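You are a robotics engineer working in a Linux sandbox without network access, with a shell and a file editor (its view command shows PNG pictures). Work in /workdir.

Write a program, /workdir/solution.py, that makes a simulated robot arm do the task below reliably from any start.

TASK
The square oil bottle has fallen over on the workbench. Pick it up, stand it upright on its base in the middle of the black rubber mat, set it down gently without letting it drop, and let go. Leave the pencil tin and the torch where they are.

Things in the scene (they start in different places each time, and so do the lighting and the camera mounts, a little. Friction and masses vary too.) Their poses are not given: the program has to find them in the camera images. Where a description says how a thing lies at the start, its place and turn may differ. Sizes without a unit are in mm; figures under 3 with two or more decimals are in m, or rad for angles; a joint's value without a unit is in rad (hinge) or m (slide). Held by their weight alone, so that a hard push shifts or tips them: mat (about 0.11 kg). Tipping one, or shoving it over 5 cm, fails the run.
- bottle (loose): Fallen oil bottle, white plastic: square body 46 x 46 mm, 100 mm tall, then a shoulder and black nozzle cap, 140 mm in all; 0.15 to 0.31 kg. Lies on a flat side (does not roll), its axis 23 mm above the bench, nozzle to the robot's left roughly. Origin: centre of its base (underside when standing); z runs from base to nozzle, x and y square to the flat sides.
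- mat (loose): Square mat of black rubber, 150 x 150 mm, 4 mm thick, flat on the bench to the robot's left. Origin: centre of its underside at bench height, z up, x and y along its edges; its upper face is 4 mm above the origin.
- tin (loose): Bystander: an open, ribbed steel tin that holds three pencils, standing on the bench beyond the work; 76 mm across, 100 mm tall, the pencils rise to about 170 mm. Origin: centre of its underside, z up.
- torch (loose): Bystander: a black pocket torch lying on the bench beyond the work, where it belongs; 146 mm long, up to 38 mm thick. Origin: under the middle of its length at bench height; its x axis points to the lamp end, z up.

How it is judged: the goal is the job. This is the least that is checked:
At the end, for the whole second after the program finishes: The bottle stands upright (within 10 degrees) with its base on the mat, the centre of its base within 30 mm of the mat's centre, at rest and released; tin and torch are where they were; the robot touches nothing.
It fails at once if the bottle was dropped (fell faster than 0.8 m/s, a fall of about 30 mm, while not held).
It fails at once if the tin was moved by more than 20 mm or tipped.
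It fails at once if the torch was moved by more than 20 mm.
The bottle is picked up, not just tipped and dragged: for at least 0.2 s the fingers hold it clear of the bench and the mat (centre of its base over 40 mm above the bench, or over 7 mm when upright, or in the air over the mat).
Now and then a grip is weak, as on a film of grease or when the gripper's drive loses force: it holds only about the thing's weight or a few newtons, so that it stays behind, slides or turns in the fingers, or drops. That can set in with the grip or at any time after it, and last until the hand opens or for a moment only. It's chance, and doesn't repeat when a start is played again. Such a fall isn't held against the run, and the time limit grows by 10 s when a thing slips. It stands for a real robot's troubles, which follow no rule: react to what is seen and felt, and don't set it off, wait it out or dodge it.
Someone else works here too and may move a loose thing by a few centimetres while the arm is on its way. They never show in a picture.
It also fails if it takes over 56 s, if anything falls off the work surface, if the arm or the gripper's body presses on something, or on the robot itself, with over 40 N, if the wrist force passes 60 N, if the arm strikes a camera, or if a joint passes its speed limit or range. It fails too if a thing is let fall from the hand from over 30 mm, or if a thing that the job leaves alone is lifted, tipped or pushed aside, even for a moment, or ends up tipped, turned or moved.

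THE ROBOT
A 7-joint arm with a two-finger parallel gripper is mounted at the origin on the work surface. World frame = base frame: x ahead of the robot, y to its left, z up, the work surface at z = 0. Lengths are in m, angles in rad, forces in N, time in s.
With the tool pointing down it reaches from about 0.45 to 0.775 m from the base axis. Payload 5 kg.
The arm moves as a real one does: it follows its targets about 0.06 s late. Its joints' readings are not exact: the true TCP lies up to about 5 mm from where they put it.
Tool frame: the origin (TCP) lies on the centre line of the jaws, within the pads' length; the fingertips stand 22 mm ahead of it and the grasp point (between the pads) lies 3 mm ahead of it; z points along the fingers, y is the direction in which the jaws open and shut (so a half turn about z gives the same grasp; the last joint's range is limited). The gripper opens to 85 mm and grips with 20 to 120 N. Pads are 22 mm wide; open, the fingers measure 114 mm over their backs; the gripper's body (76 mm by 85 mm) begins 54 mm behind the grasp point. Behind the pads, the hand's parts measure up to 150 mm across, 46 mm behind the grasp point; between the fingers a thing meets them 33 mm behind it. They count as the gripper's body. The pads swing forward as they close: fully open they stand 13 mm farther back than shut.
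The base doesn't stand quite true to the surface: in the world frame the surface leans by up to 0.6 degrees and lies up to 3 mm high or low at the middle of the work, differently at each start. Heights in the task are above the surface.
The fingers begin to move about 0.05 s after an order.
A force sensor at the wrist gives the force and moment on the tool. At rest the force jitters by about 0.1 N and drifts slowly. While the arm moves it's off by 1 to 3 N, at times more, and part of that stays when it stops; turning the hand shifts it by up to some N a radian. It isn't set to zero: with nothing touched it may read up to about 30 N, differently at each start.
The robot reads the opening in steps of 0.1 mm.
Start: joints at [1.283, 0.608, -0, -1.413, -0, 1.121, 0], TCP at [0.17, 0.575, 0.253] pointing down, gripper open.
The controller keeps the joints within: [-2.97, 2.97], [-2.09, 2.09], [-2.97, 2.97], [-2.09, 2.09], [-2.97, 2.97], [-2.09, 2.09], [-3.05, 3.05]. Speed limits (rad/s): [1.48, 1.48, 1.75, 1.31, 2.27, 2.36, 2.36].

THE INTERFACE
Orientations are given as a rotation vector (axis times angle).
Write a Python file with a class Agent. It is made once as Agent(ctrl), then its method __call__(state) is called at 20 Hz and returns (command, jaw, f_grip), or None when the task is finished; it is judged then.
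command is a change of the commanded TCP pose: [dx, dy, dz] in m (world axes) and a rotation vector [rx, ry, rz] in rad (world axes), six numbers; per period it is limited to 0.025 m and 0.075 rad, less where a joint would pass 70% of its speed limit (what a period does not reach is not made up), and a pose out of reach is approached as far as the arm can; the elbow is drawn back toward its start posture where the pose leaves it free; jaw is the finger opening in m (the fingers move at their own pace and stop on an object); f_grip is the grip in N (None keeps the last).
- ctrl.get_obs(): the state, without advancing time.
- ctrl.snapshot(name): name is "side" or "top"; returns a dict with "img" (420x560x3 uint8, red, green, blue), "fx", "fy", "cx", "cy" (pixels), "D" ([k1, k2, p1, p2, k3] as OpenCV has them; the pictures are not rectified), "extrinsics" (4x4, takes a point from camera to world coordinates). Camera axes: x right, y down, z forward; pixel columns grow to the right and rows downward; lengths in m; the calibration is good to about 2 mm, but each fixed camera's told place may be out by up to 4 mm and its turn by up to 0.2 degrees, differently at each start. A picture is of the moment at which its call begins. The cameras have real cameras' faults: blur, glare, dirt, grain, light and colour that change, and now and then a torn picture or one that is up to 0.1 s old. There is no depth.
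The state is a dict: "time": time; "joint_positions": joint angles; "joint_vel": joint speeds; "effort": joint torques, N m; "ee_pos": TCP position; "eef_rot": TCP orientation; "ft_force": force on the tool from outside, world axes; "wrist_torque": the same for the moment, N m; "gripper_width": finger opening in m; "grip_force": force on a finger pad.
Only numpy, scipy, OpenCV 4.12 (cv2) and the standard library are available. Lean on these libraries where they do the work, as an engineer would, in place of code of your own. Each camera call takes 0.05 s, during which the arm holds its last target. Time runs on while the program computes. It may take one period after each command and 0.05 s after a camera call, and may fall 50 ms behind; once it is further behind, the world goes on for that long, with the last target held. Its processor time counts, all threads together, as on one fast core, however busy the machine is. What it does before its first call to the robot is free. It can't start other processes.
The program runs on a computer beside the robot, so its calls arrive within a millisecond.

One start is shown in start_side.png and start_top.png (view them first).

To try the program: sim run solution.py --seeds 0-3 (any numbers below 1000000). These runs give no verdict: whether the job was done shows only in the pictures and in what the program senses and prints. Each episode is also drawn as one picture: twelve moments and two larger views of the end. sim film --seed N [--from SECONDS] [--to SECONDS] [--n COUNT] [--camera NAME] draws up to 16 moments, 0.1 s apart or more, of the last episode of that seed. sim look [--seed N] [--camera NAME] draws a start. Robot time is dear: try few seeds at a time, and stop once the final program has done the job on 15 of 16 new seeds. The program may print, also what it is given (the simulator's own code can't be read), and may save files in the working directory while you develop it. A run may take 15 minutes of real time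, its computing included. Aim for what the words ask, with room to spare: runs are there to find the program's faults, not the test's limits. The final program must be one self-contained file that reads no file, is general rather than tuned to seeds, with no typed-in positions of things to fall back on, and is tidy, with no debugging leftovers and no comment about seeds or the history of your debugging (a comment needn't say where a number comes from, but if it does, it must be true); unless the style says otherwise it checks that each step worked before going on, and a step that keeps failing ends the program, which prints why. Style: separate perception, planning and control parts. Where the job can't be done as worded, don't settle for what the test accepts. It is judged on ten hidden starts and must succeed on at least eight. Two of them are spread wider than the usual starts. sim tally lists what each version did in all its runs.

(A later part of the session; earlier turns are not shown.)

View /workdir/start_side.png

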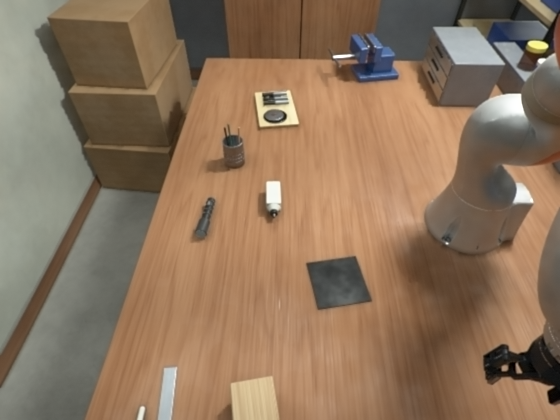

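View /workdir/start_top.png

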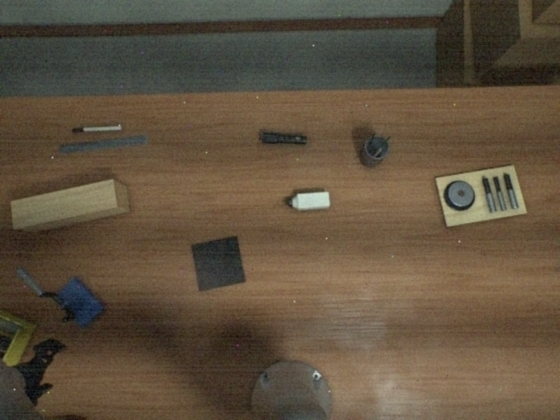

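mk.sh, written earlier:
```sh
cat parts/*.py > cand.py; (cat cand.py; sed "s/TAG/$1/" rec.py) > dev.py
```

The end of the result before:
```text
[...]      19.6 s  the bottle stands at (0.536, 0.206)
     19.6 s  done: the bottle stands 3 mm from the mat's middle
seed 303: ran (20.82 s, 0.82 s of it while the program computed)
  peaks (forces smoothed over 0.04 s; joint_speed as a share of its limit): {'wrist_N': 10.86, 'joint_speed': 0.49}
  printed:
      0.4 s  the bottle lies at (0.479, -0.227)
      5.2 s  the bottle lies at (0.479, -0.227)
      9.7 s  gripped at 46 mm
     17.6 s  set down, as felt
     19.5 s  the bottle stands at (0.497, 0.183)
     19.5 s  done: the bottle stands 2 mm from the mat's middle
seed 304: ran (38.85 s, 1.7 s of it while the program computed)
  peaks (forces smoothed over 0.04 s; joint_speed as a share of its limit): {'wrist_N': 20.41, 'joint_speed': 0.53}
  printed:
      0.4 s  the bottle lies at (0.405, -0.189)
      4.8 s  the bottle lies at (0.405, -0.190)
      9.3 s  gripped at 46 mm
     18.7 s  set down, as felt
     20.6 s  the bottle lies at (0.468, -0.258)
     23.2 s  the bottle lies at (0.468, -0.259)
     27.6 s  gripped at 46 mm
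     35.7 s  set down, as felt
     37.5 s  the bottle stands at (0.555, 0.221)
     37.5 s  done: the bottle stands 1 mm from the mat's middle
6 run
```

```bash
cd /workdir; ls -t pics | head -7; sim film --seed 205 --from 16.5 --to 20 --n 8 --camera side
```

```text
film_44_304.png
film_44_303.png
film_44_302.png
film_44_301.png
film_44_300.png
film_44_205.png
z.png
picture: /workdir/pics/part_2_205.png
```

View /workdir/pics/film_44_304.png

View /workdir/pics/part_2_205.png

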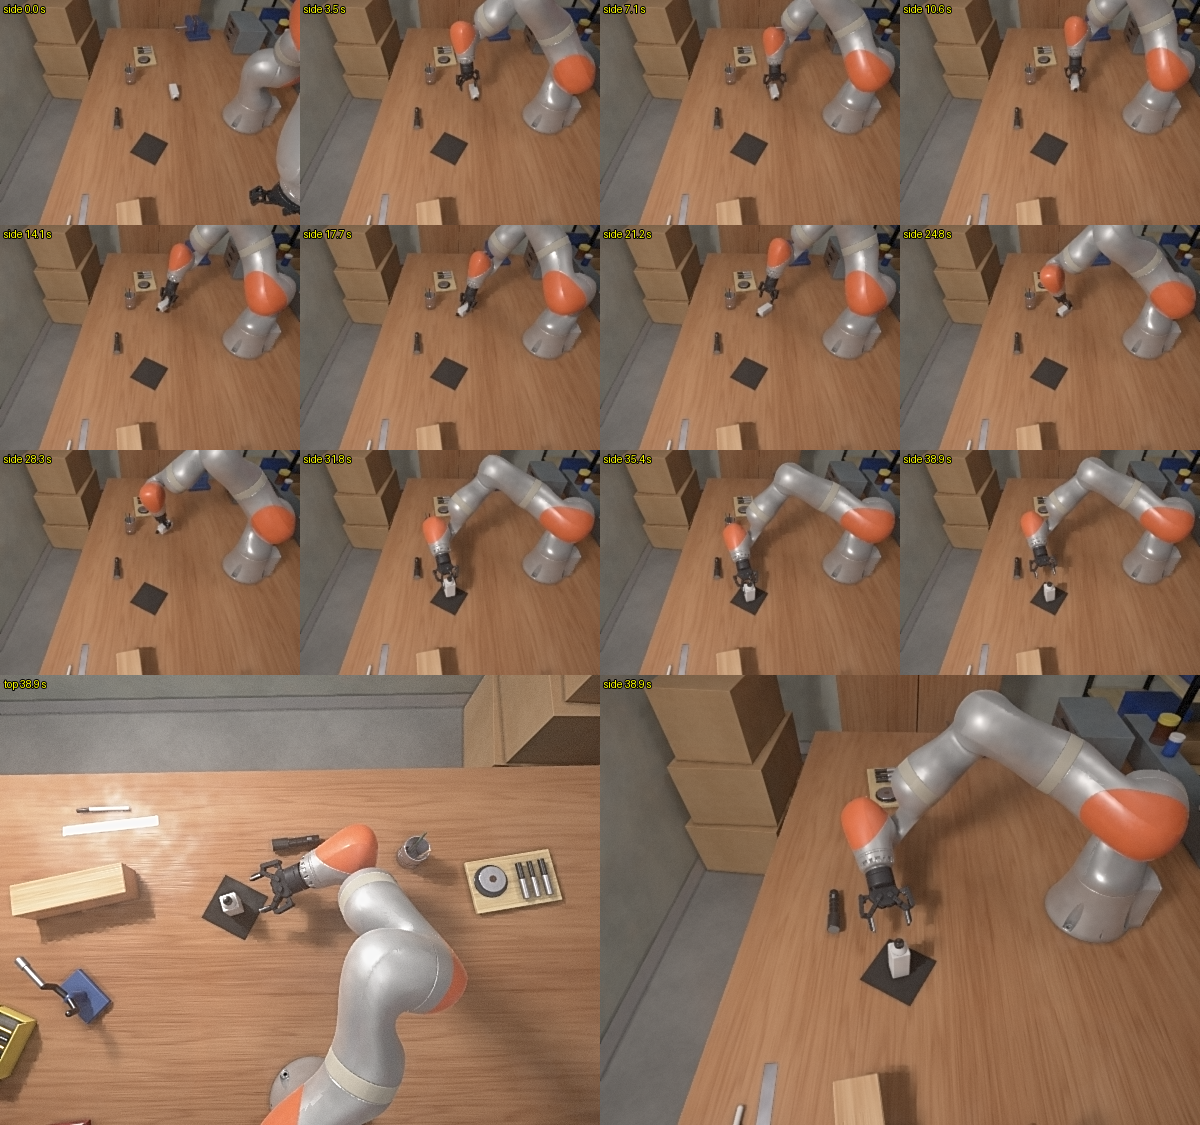

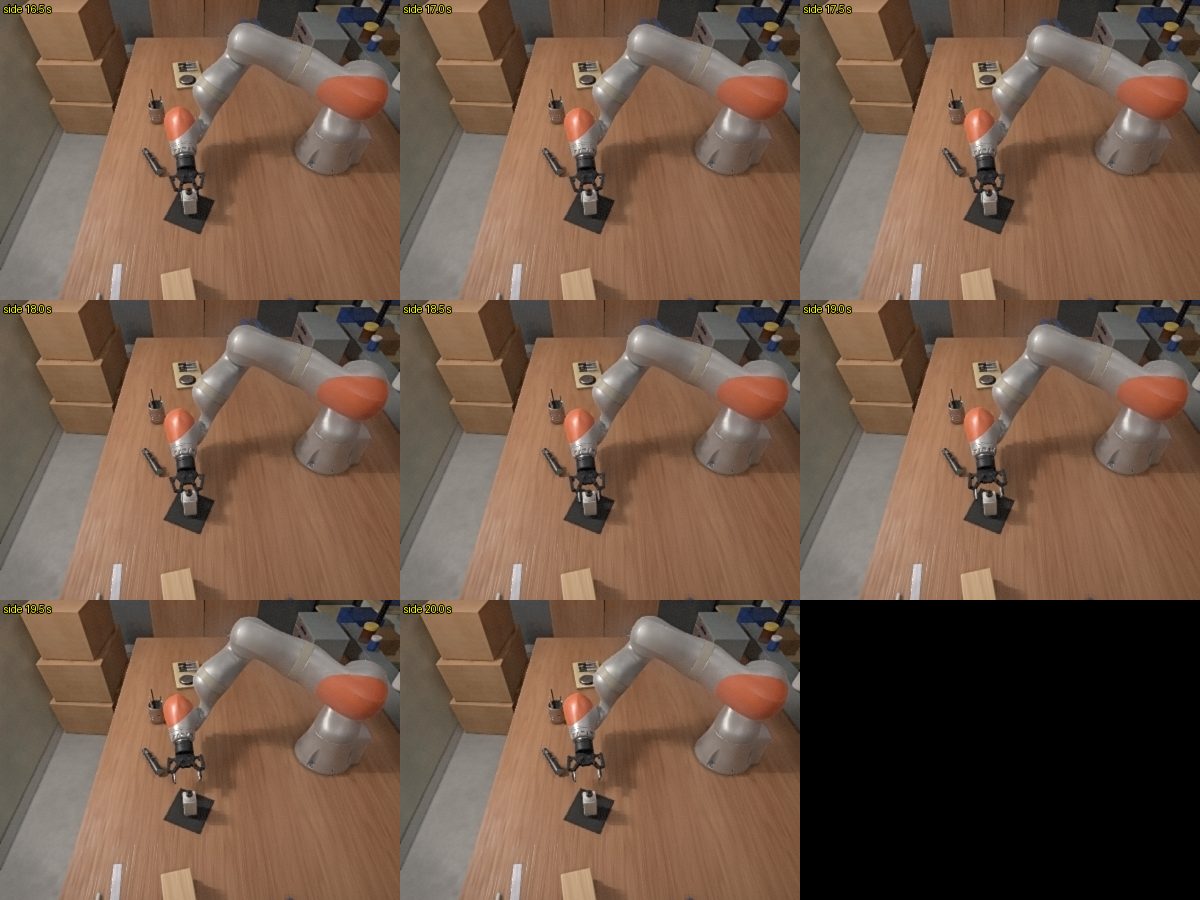

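```bash
cd /workdir; sim run solution.py --seeds 305-310 | grep -v "drawn"
```

```text
seed 305: ran (21.57 s, 1.22 s of it while the program computed)
  peaks (forces smoothed over 0.04 s; joint_speed as a share of its limit): {'wrist_N': 9.93, 'joint_speed': 0.56}; upsets: ['bottle was moved 32 mm at 2.5 s']
  printed:
      0.4 s  the bottle lies at (0.471, -0.120)
      4.0 s  the bottle lies at (0.458, -0.094)
      5.4 s  the bottle lies at (0.457, -0.096)
      9.8 s  gripped at 46 mm
     18.4 s  set down, as felt
     20.3 s  the bottle stands at (0.555, 0.154)
     20.3 s  done: the bottle stands 3 mm from the mat's middle
seed 306: ran (22.64 s, 1.24 s of it while the program computed)
  peaks (forces smoothed over 0.04 s; joint_speed as a share of its limit): {'wrist_N': 7.9, 'joint_speed': 0.41}; upsets: ['bottle was moved 31 mm at 3.2 s']
  printed:
      0.4 s  the bottle lies at (0.481, -0.237)
      5.0 s  the bottle lies at (0.451, -0.251)
      6.3 s  the bottle lies at (0.451, -0.252)
     10.8 s  gripped at 46 mm
     19.4 s  set down, as felt
     21.3 s  the bottle stands at (0.662, 0.163)
     21.3 s  done: the bottle stands 4 mm from the mat's middle
seed 307: ran (20.6 s, 0.95 s of it while the program computed)
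  peaks (forces smoothed over 0.04 s; joint_speed as a share of its limit): {'wrist_N': 9.7, 'joint_speed': 0.36}
  printed:
      0.4 s  the bottle lies at (0.483, -0.166)
      4.4 s  the bottle lies at (0.482, -0.164)
      8.9 s  gripped at 46 mm
     13.4 s  the bottle has moved in the fingers by 1 mm and 7 degrees
     17.4 s  set down, as felt
     19.3 s  the bottle stands at (0.416, 0.205)
     19.3 s  done: the bottle stands 6 mm from the mat's middle
seed 308: ran (20.94 s, 1.24 s of it while the program computed)
  peaks (forces smoothed over 0.04 s; joint_speed as a share of its limit): {'wrist_N': 10.06, 'joint_speed': 0.56}; upsets: ['bottle was moved 21 mm at 2.8 s']
  printed:
      0.4 s  the bottle lies at (0.493, -0.176)
      4.2 s  the bottle lies at (0.502, -0.194)
      5.5 s  the bottle lies at (0.502, -0.195)
     10.0 s  gripped at 46 mm
     17.8 s  set down, as felt
     19.6 s  the bottle stands at (0.617, 0.177)
     19.6 s  done: the bottle stands 2 mm from the mat's middle
seed 309: ran (20.5 s, 0.85 s of it while the program computed)
  peaks (forces smoothed over 0.04 s; joint_speed as a share of its limit): {'wrist_N': 8.63, 'joint_speed': 0.38}
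  printed:
      0.4 s  the bottle lies at (0.543, -0.233)
      4.5 s  the bottle lies at (0.543, -0.230)
      8.9 s  gripped at 46 mm
     17.3 s  set down, as felt
     19.2 s  the bottle stands at (0.509, 0.328)
     19.2 s  done: the bottle stands 3 mm from the mat's middle
seed 310: ran (20.0 s, 0.8 s of it while the program computed)
  peaks (forces smoothed over 0.04 s; joint_speed as a share of its limit): {'wrist_N': 9.82, 'joint_speed': 0.52}
  printed:
      0.4 s  the bottle lies at (0.480, -0.035)
      3.7 s  the bottle lies at (0.480, -0.036)
      8.2 s  gripped at 46 mm
     16.8 s  set down, as felt
     18.7 s  the bottle stands at (0.478, 0.238)
     18.7 s  done: the bottle stands 4 mm from the mat's middle
6 run
```

```bash
cd /workdir; sim run solution.py --seeds 311-315 | grep -v "drawn"; python3 - <<'E'
import cv2,glob,numpy as np,os
ims=[]
for s in range(300,316):
    f=max(glob.glob(f'/workdir/pics/film_*_{s}.png'),key=os.path.getmtime); im=cv2.imread(f)
    a=im[225*3+90:225*3+400,690:1090]; st=cv2.resize(im[0:225,0:300],(600,450),interpolation=cv2.INTER_CUBIC)[90:400,90:490]
    t=np.hstack([st[:,40:300],a[:,40:330]]).copy(); cv2.putText(t,str(s),(5,20),0,.7,(0,255,255),2); ims.append(t)
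cv2.imwrite('/workdir/pics/ends.png',np.vstack([np.hstack(ims[i:i+4]) for i in range(0,16,4)]))
E
```

View /workdir/pics/ends.png

```text
seed 311: ran (20.03 s, 0.83 s of it while the program computed)
  peaks (forces smoothed over 0.04 s; joint_speed as a share of its limit): {'wrist_N': 7.55, 'joint_speed': 0.41}
  printed:
      0.4 s  the bottle lies at (0.469, -0.225)
      4.5 s  the bottle lies at (0.466, -0.225)
      8.9 s  gripped at 46 mm
     16.9 s  set down, as felt
     18.7 s  the bottle stands at (0.577, 0.259)
     18.7 s  done: the bottle stands 0 mm from the mat's middle
seed 312: ran (21.65 s, 1.35 s of it while the program computed)
  peaks (forces smoothed over 0.04 s; joint_speed as a share of its limit): {'wrist_N': 14.3, 'joint_speed': 0.59}; upsets: ['bottle was moved 31 mm at 2.9 s']
  printed:
      0.4 s  the bottle lies at (0.557, -0.161)
      4.3 s  the bottle lies at (0.527, -0.157)
      5.7 s  the bottle lies at (0.528, -0.157)
     10.1 s  gripped at 46 mm
     13.8 s  the bottle has moved in the fingers by 14 mm and 0 degrees
     18.5 s  set down, as felt
     20.4 s  the bottle stands at (0.455, 0.166)
     20.4 s  done: the bottle stands 0 mm from the mat's middle
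seed 313: ran (21.64 s, 1.24 s of it while the program computed)
  peaks (forces smoothed over 0.04 s; joint_speed as a share of its limit): {'wrist_N': 9.85, 'joint_speed': 0.57}; upsets: ['bottle was moved 16 mm at 2.7 s']
  printed:
      0.4 s  the bottle lies at (0.629, -0.014)
      5.1 s  the bottle lies at (0.617, -0.025)
      6.4 s  the bottle lies at (0.617, -0.027)
     10.8 s  gripped at 46 mm
     18.5 s  set down, as felt
     20.3 s  the bottle stands at (0.543, 0.175)
     20.3 s  done: the bottle stands 2 mm from the mat's middle
seed 314: ran (22.42 s, 1.07 s of it while the program computed)
  peaks (forces smoothed over 0.04 s; joint_speed as a share of its limit): {'wrist_N': 9.73, 'joint_speed': 0.35}; upsets: ['bottle was moved 18 mm at 2.9 s']
  printed:
      0.4 s  the bottle lies at (0.438, -0.097)
      4.5 s  the bottle lies at (0.438, -0.079)
      5.7 s  the bottle lies at (0.438, -0.079)
     10.2 s  gripped at 46 mm
     19.2 s  set down, as felt
     21.1 s  the bottle stands at (0.519, 0.192)
     21.1 s  done: the bottle stands 2 mm from the mat's middle
seed 315: ran (22.07 s, 0.92 s of it while the program computed)
  peaks (forces smoothed over 0.04 s; joint_speed as a share of its limit): {'wrist_N': 14.88, 'joint_speed': 0.41}
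  printed:
      0.4 s  the bottle lies at (0.628, 0.044)
      5.2 s  the bottle lies at (0.626, 0.044)
      9.6 s  gripped at 46 mm
     17.9 s  the bottle has moved in the fingers by 21 mm and 21 degrees
     18.1 s  starting over: the arm cannot set the bottle down as it is held
     20.8 s  the bottle stands at (0.611, 0.319)
     20.8 s  done: the bottle stands 5 mm from the mat's middle
5 run
```

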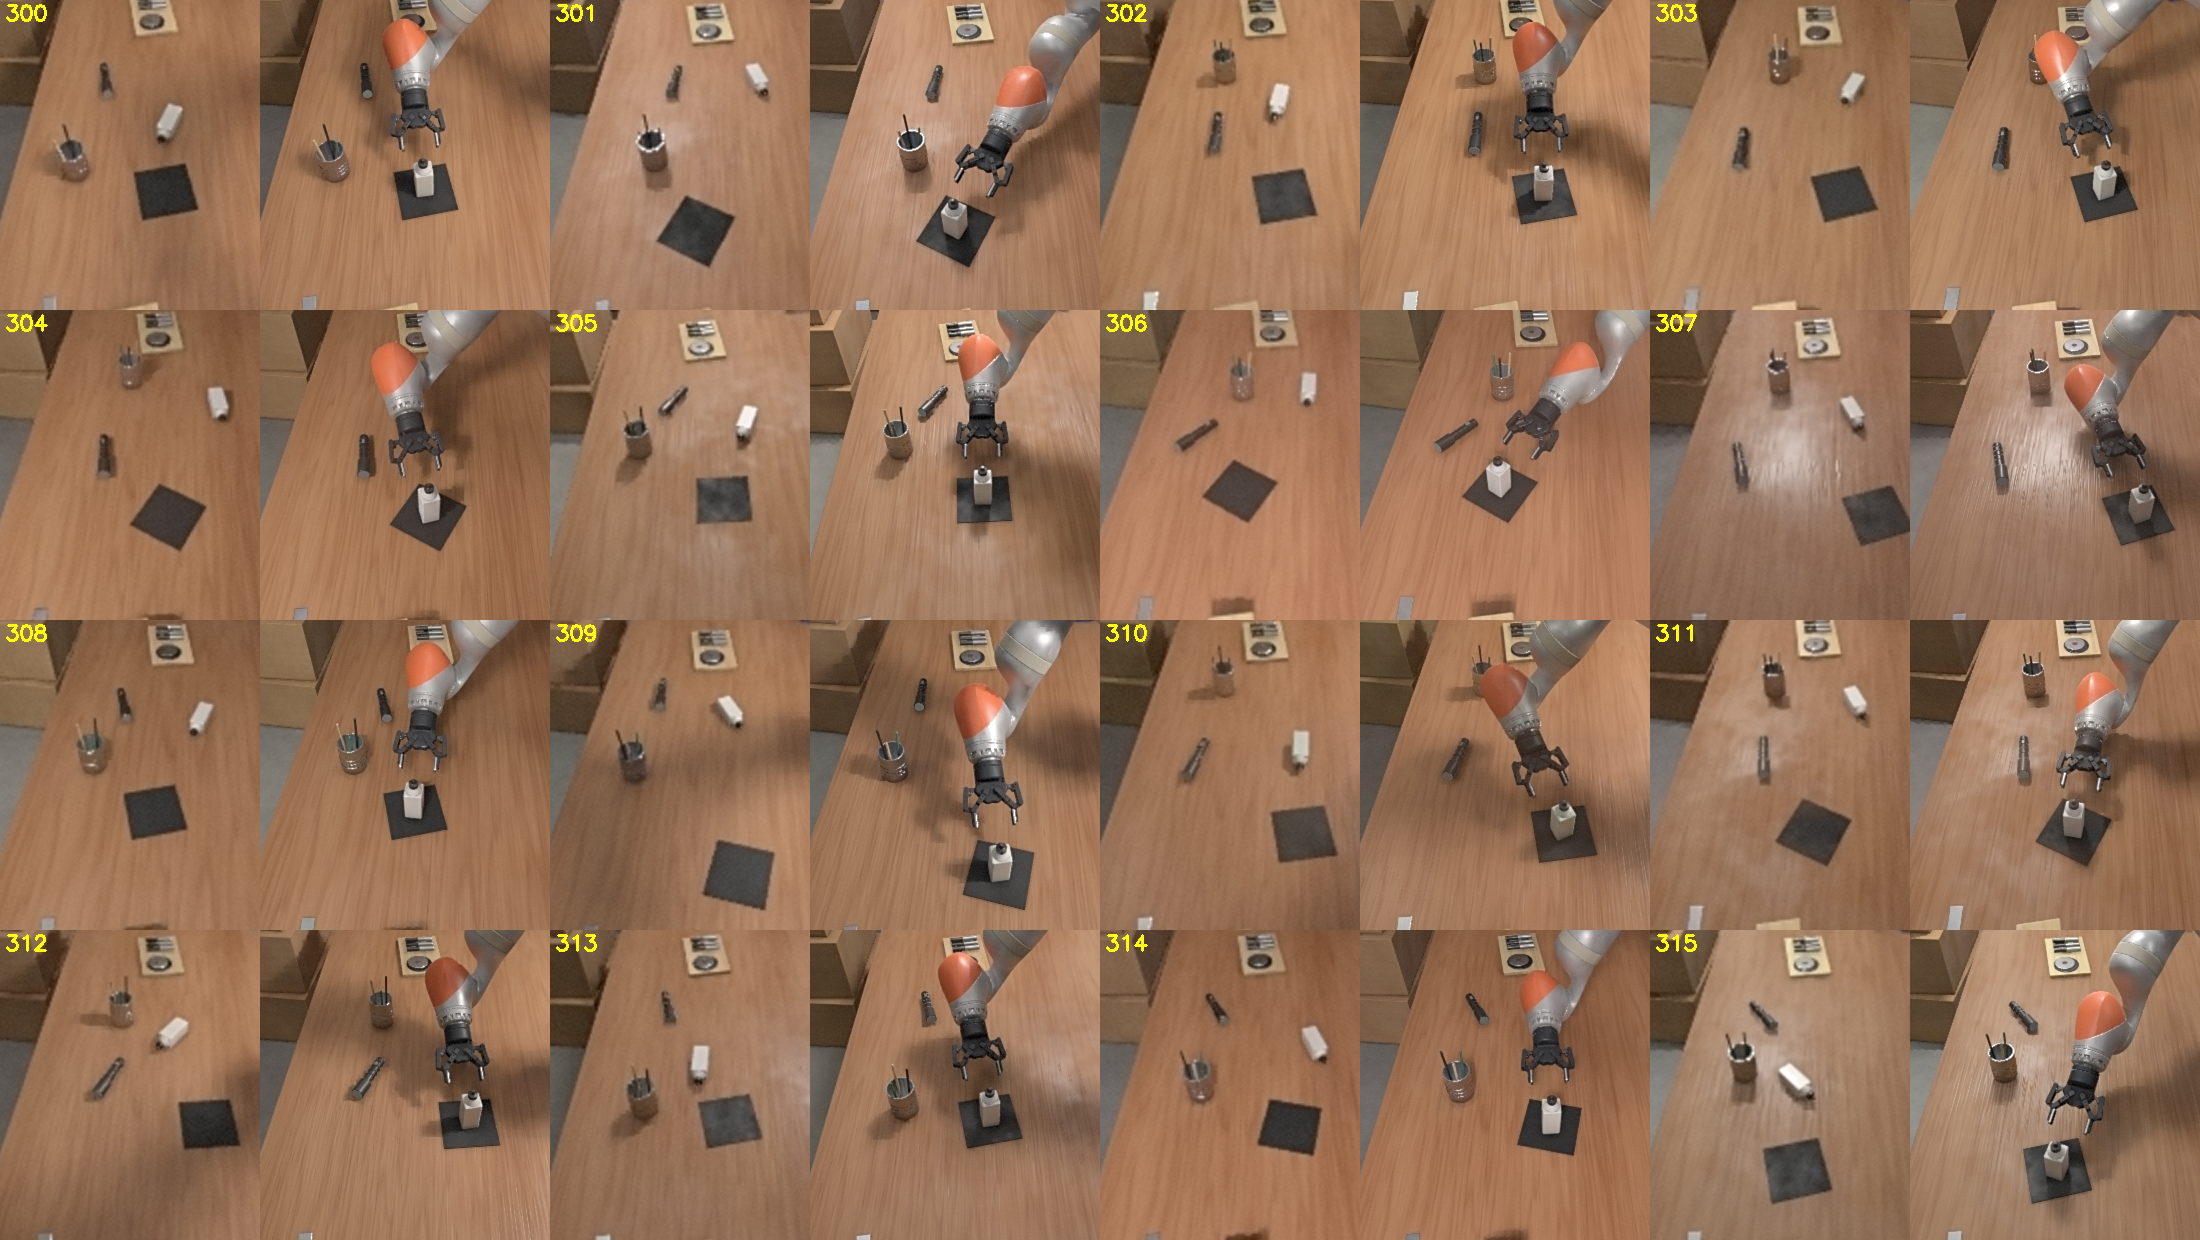

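```bash
cd /workdir; sim film --seed 315 --from 16.5 --to 20 --n 8 --camera top; sim tally solution.py; cmp solution.py cand.py; grep -n "open(\|import \|seed" solution.py; mkdir -p dev_files; mv t[0-9]*.py v*.py an.py ns.py probe.py rec.py inj.py dev*.py cand.py mk.sh o1 o2 o3 parts parts_h data dev_files/; rm -rf __pycache__; ls
```

View /workdir/pics/part_3_315.png

```text
picture: /workdir/pics/part_3_315.png
versions 1-1: 6 runs
version 2, dev.py: 2 runs, on seeds 0-1; peak wrist force 11 N, highest fall 0 mm, largest shift of a thing to be left alone 0 mm
version 3, dev.py: 4 runs, on seeds 1-4; peak wrist force 65 N, highest fall 0 mm, largest shift of a thing to be left alone 0 mm
version 4, dev.py: 1 runs, on seeds 3; peak wrist force 67 N, highest fall 0 mm, largest shift of a thing to be left alone 0 mm
version 5, dev.py: 4 runs, on seeds 3,5-7; peak wrist force 13 N, highest fall 0 mm, largest shift of a thing to be left alone 0 mm
version 6, dev_lie.py: 3 runs, on seeds 8-10; peak wrist force 26 N, highest fall 0 mm, largest shift of a thing to be left alone 0 mm
version 7, dev_off.py: 2 runs, on seeds 11-12; peak wrist force 13 N, highest fall 0 mm, largest shift of a thing to be left alone 0 mm
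version 8, dev_turn.py: 1 runs, on seeds 13; peak wrist force 22 N, highest fall 0 mm, largest shift of a thing to be left alone 0 mm
version 9, solution.py: 6 runs, on seeds 100-105; peak wrist force 21 N, highest fall 0 mm, largest shift of a thing to be left alone 0 mm
version 10, dev.py: 2 runs, on seeds 102,105; peak wrist force 22 N, highest fall 0 mm, largest shift of a thing to be left alone 0 mm
version 11, solution.py: 6 runs, on seeds 200-205; peak wrist force 14 N, highest fall 89 mm, largest shift of a thing to be left alone 0 mm
version 12, dev_short.py: 1 runs, on seeds 205; peak wrist force 4 N, highest fall 0 mm, largest shift of a thing to be left alone 0 mm
version 13, solution.py as it stands: 17 runs, on seeds 205,300-315; peak wrist force 20 N, highest fall 0 mm, largest shift of a thing to be left alone 0 mm
10:import itertools
11:from dataclasses import dataclass
13:import cv2
14:import numpy as np
15:from scipy.optimize import minimize
16:from scipy.spatial.transform import Rotation
dev_files
pics
solution.py
start_side.png
start_top.png
```

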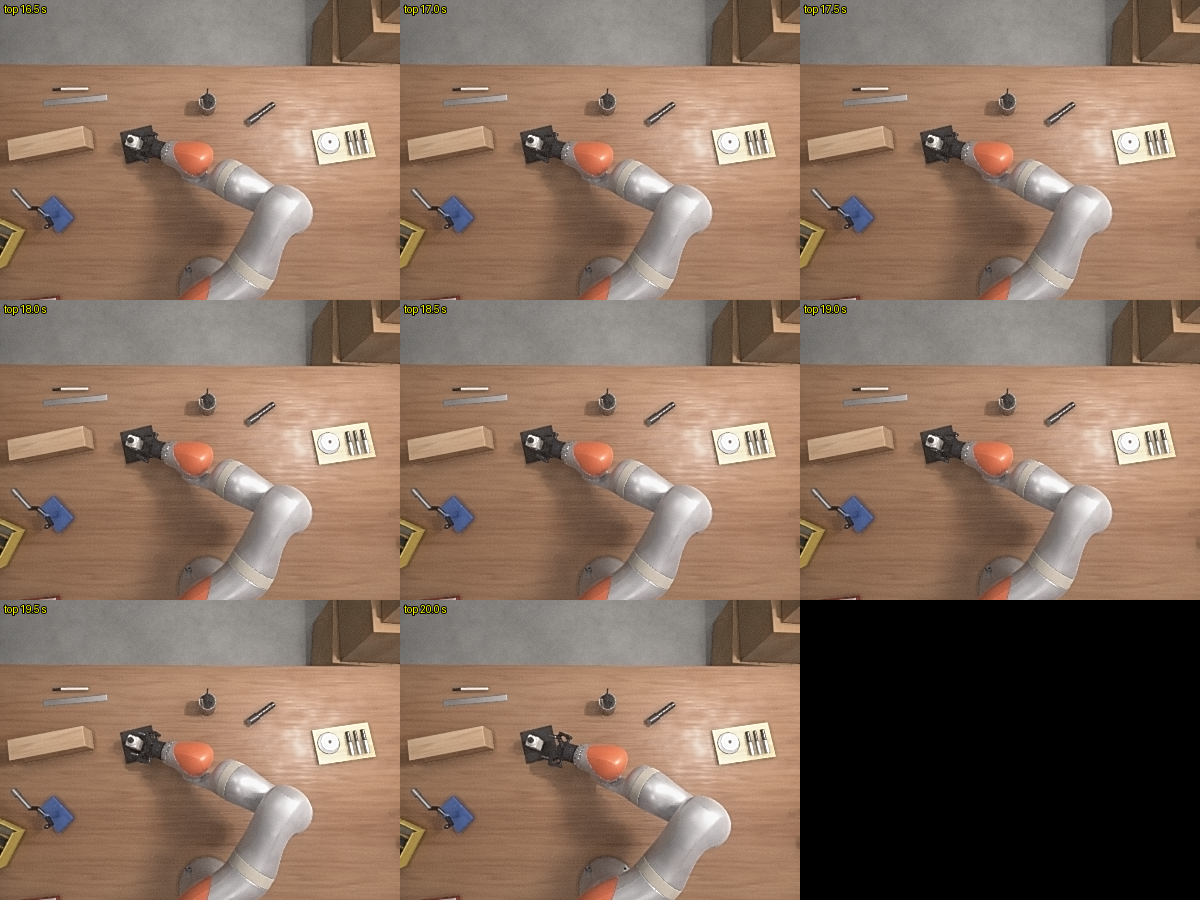

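```bash
cd /workdir; ls -tr pics | grep "_20[0-5]"; python3 - <<'E'
import cv2,glob,numpy as np,os
ims=[cv2.imread(min(glob.glob(f'/workdir/pics/film_*_{s}.png'),key=os.path.getmtime)) for s in range(200,206)]
cv2.imwrite('/workdir/pics/z.png',np.vstack([ims[5],np.hstack([cv2.resize(i[700:1100,680:1080],(240,240)) for i in ims[:5]])]))
E
```

View /workdir/pics/z.png

```text
film_37_200.png
film_37_201.png
film_37_202.png
film_37_203.png
film_37_204.png
film_37_205.png
film_38_205.png
film_44_205.png
part_2_205.png
```

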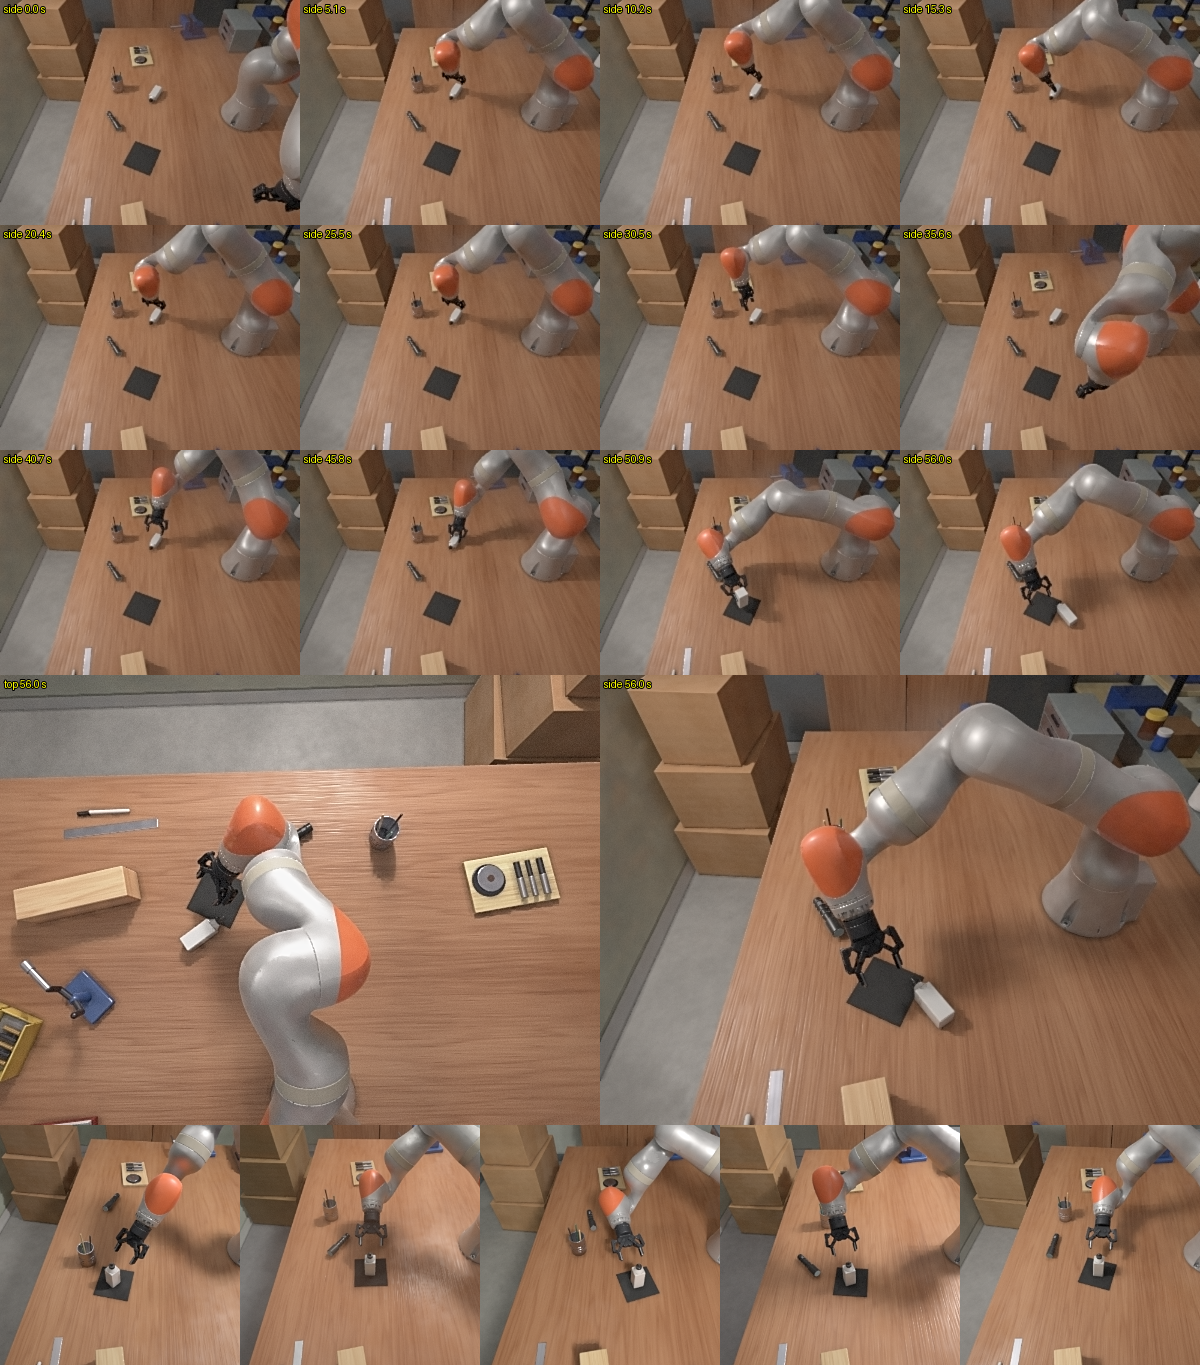

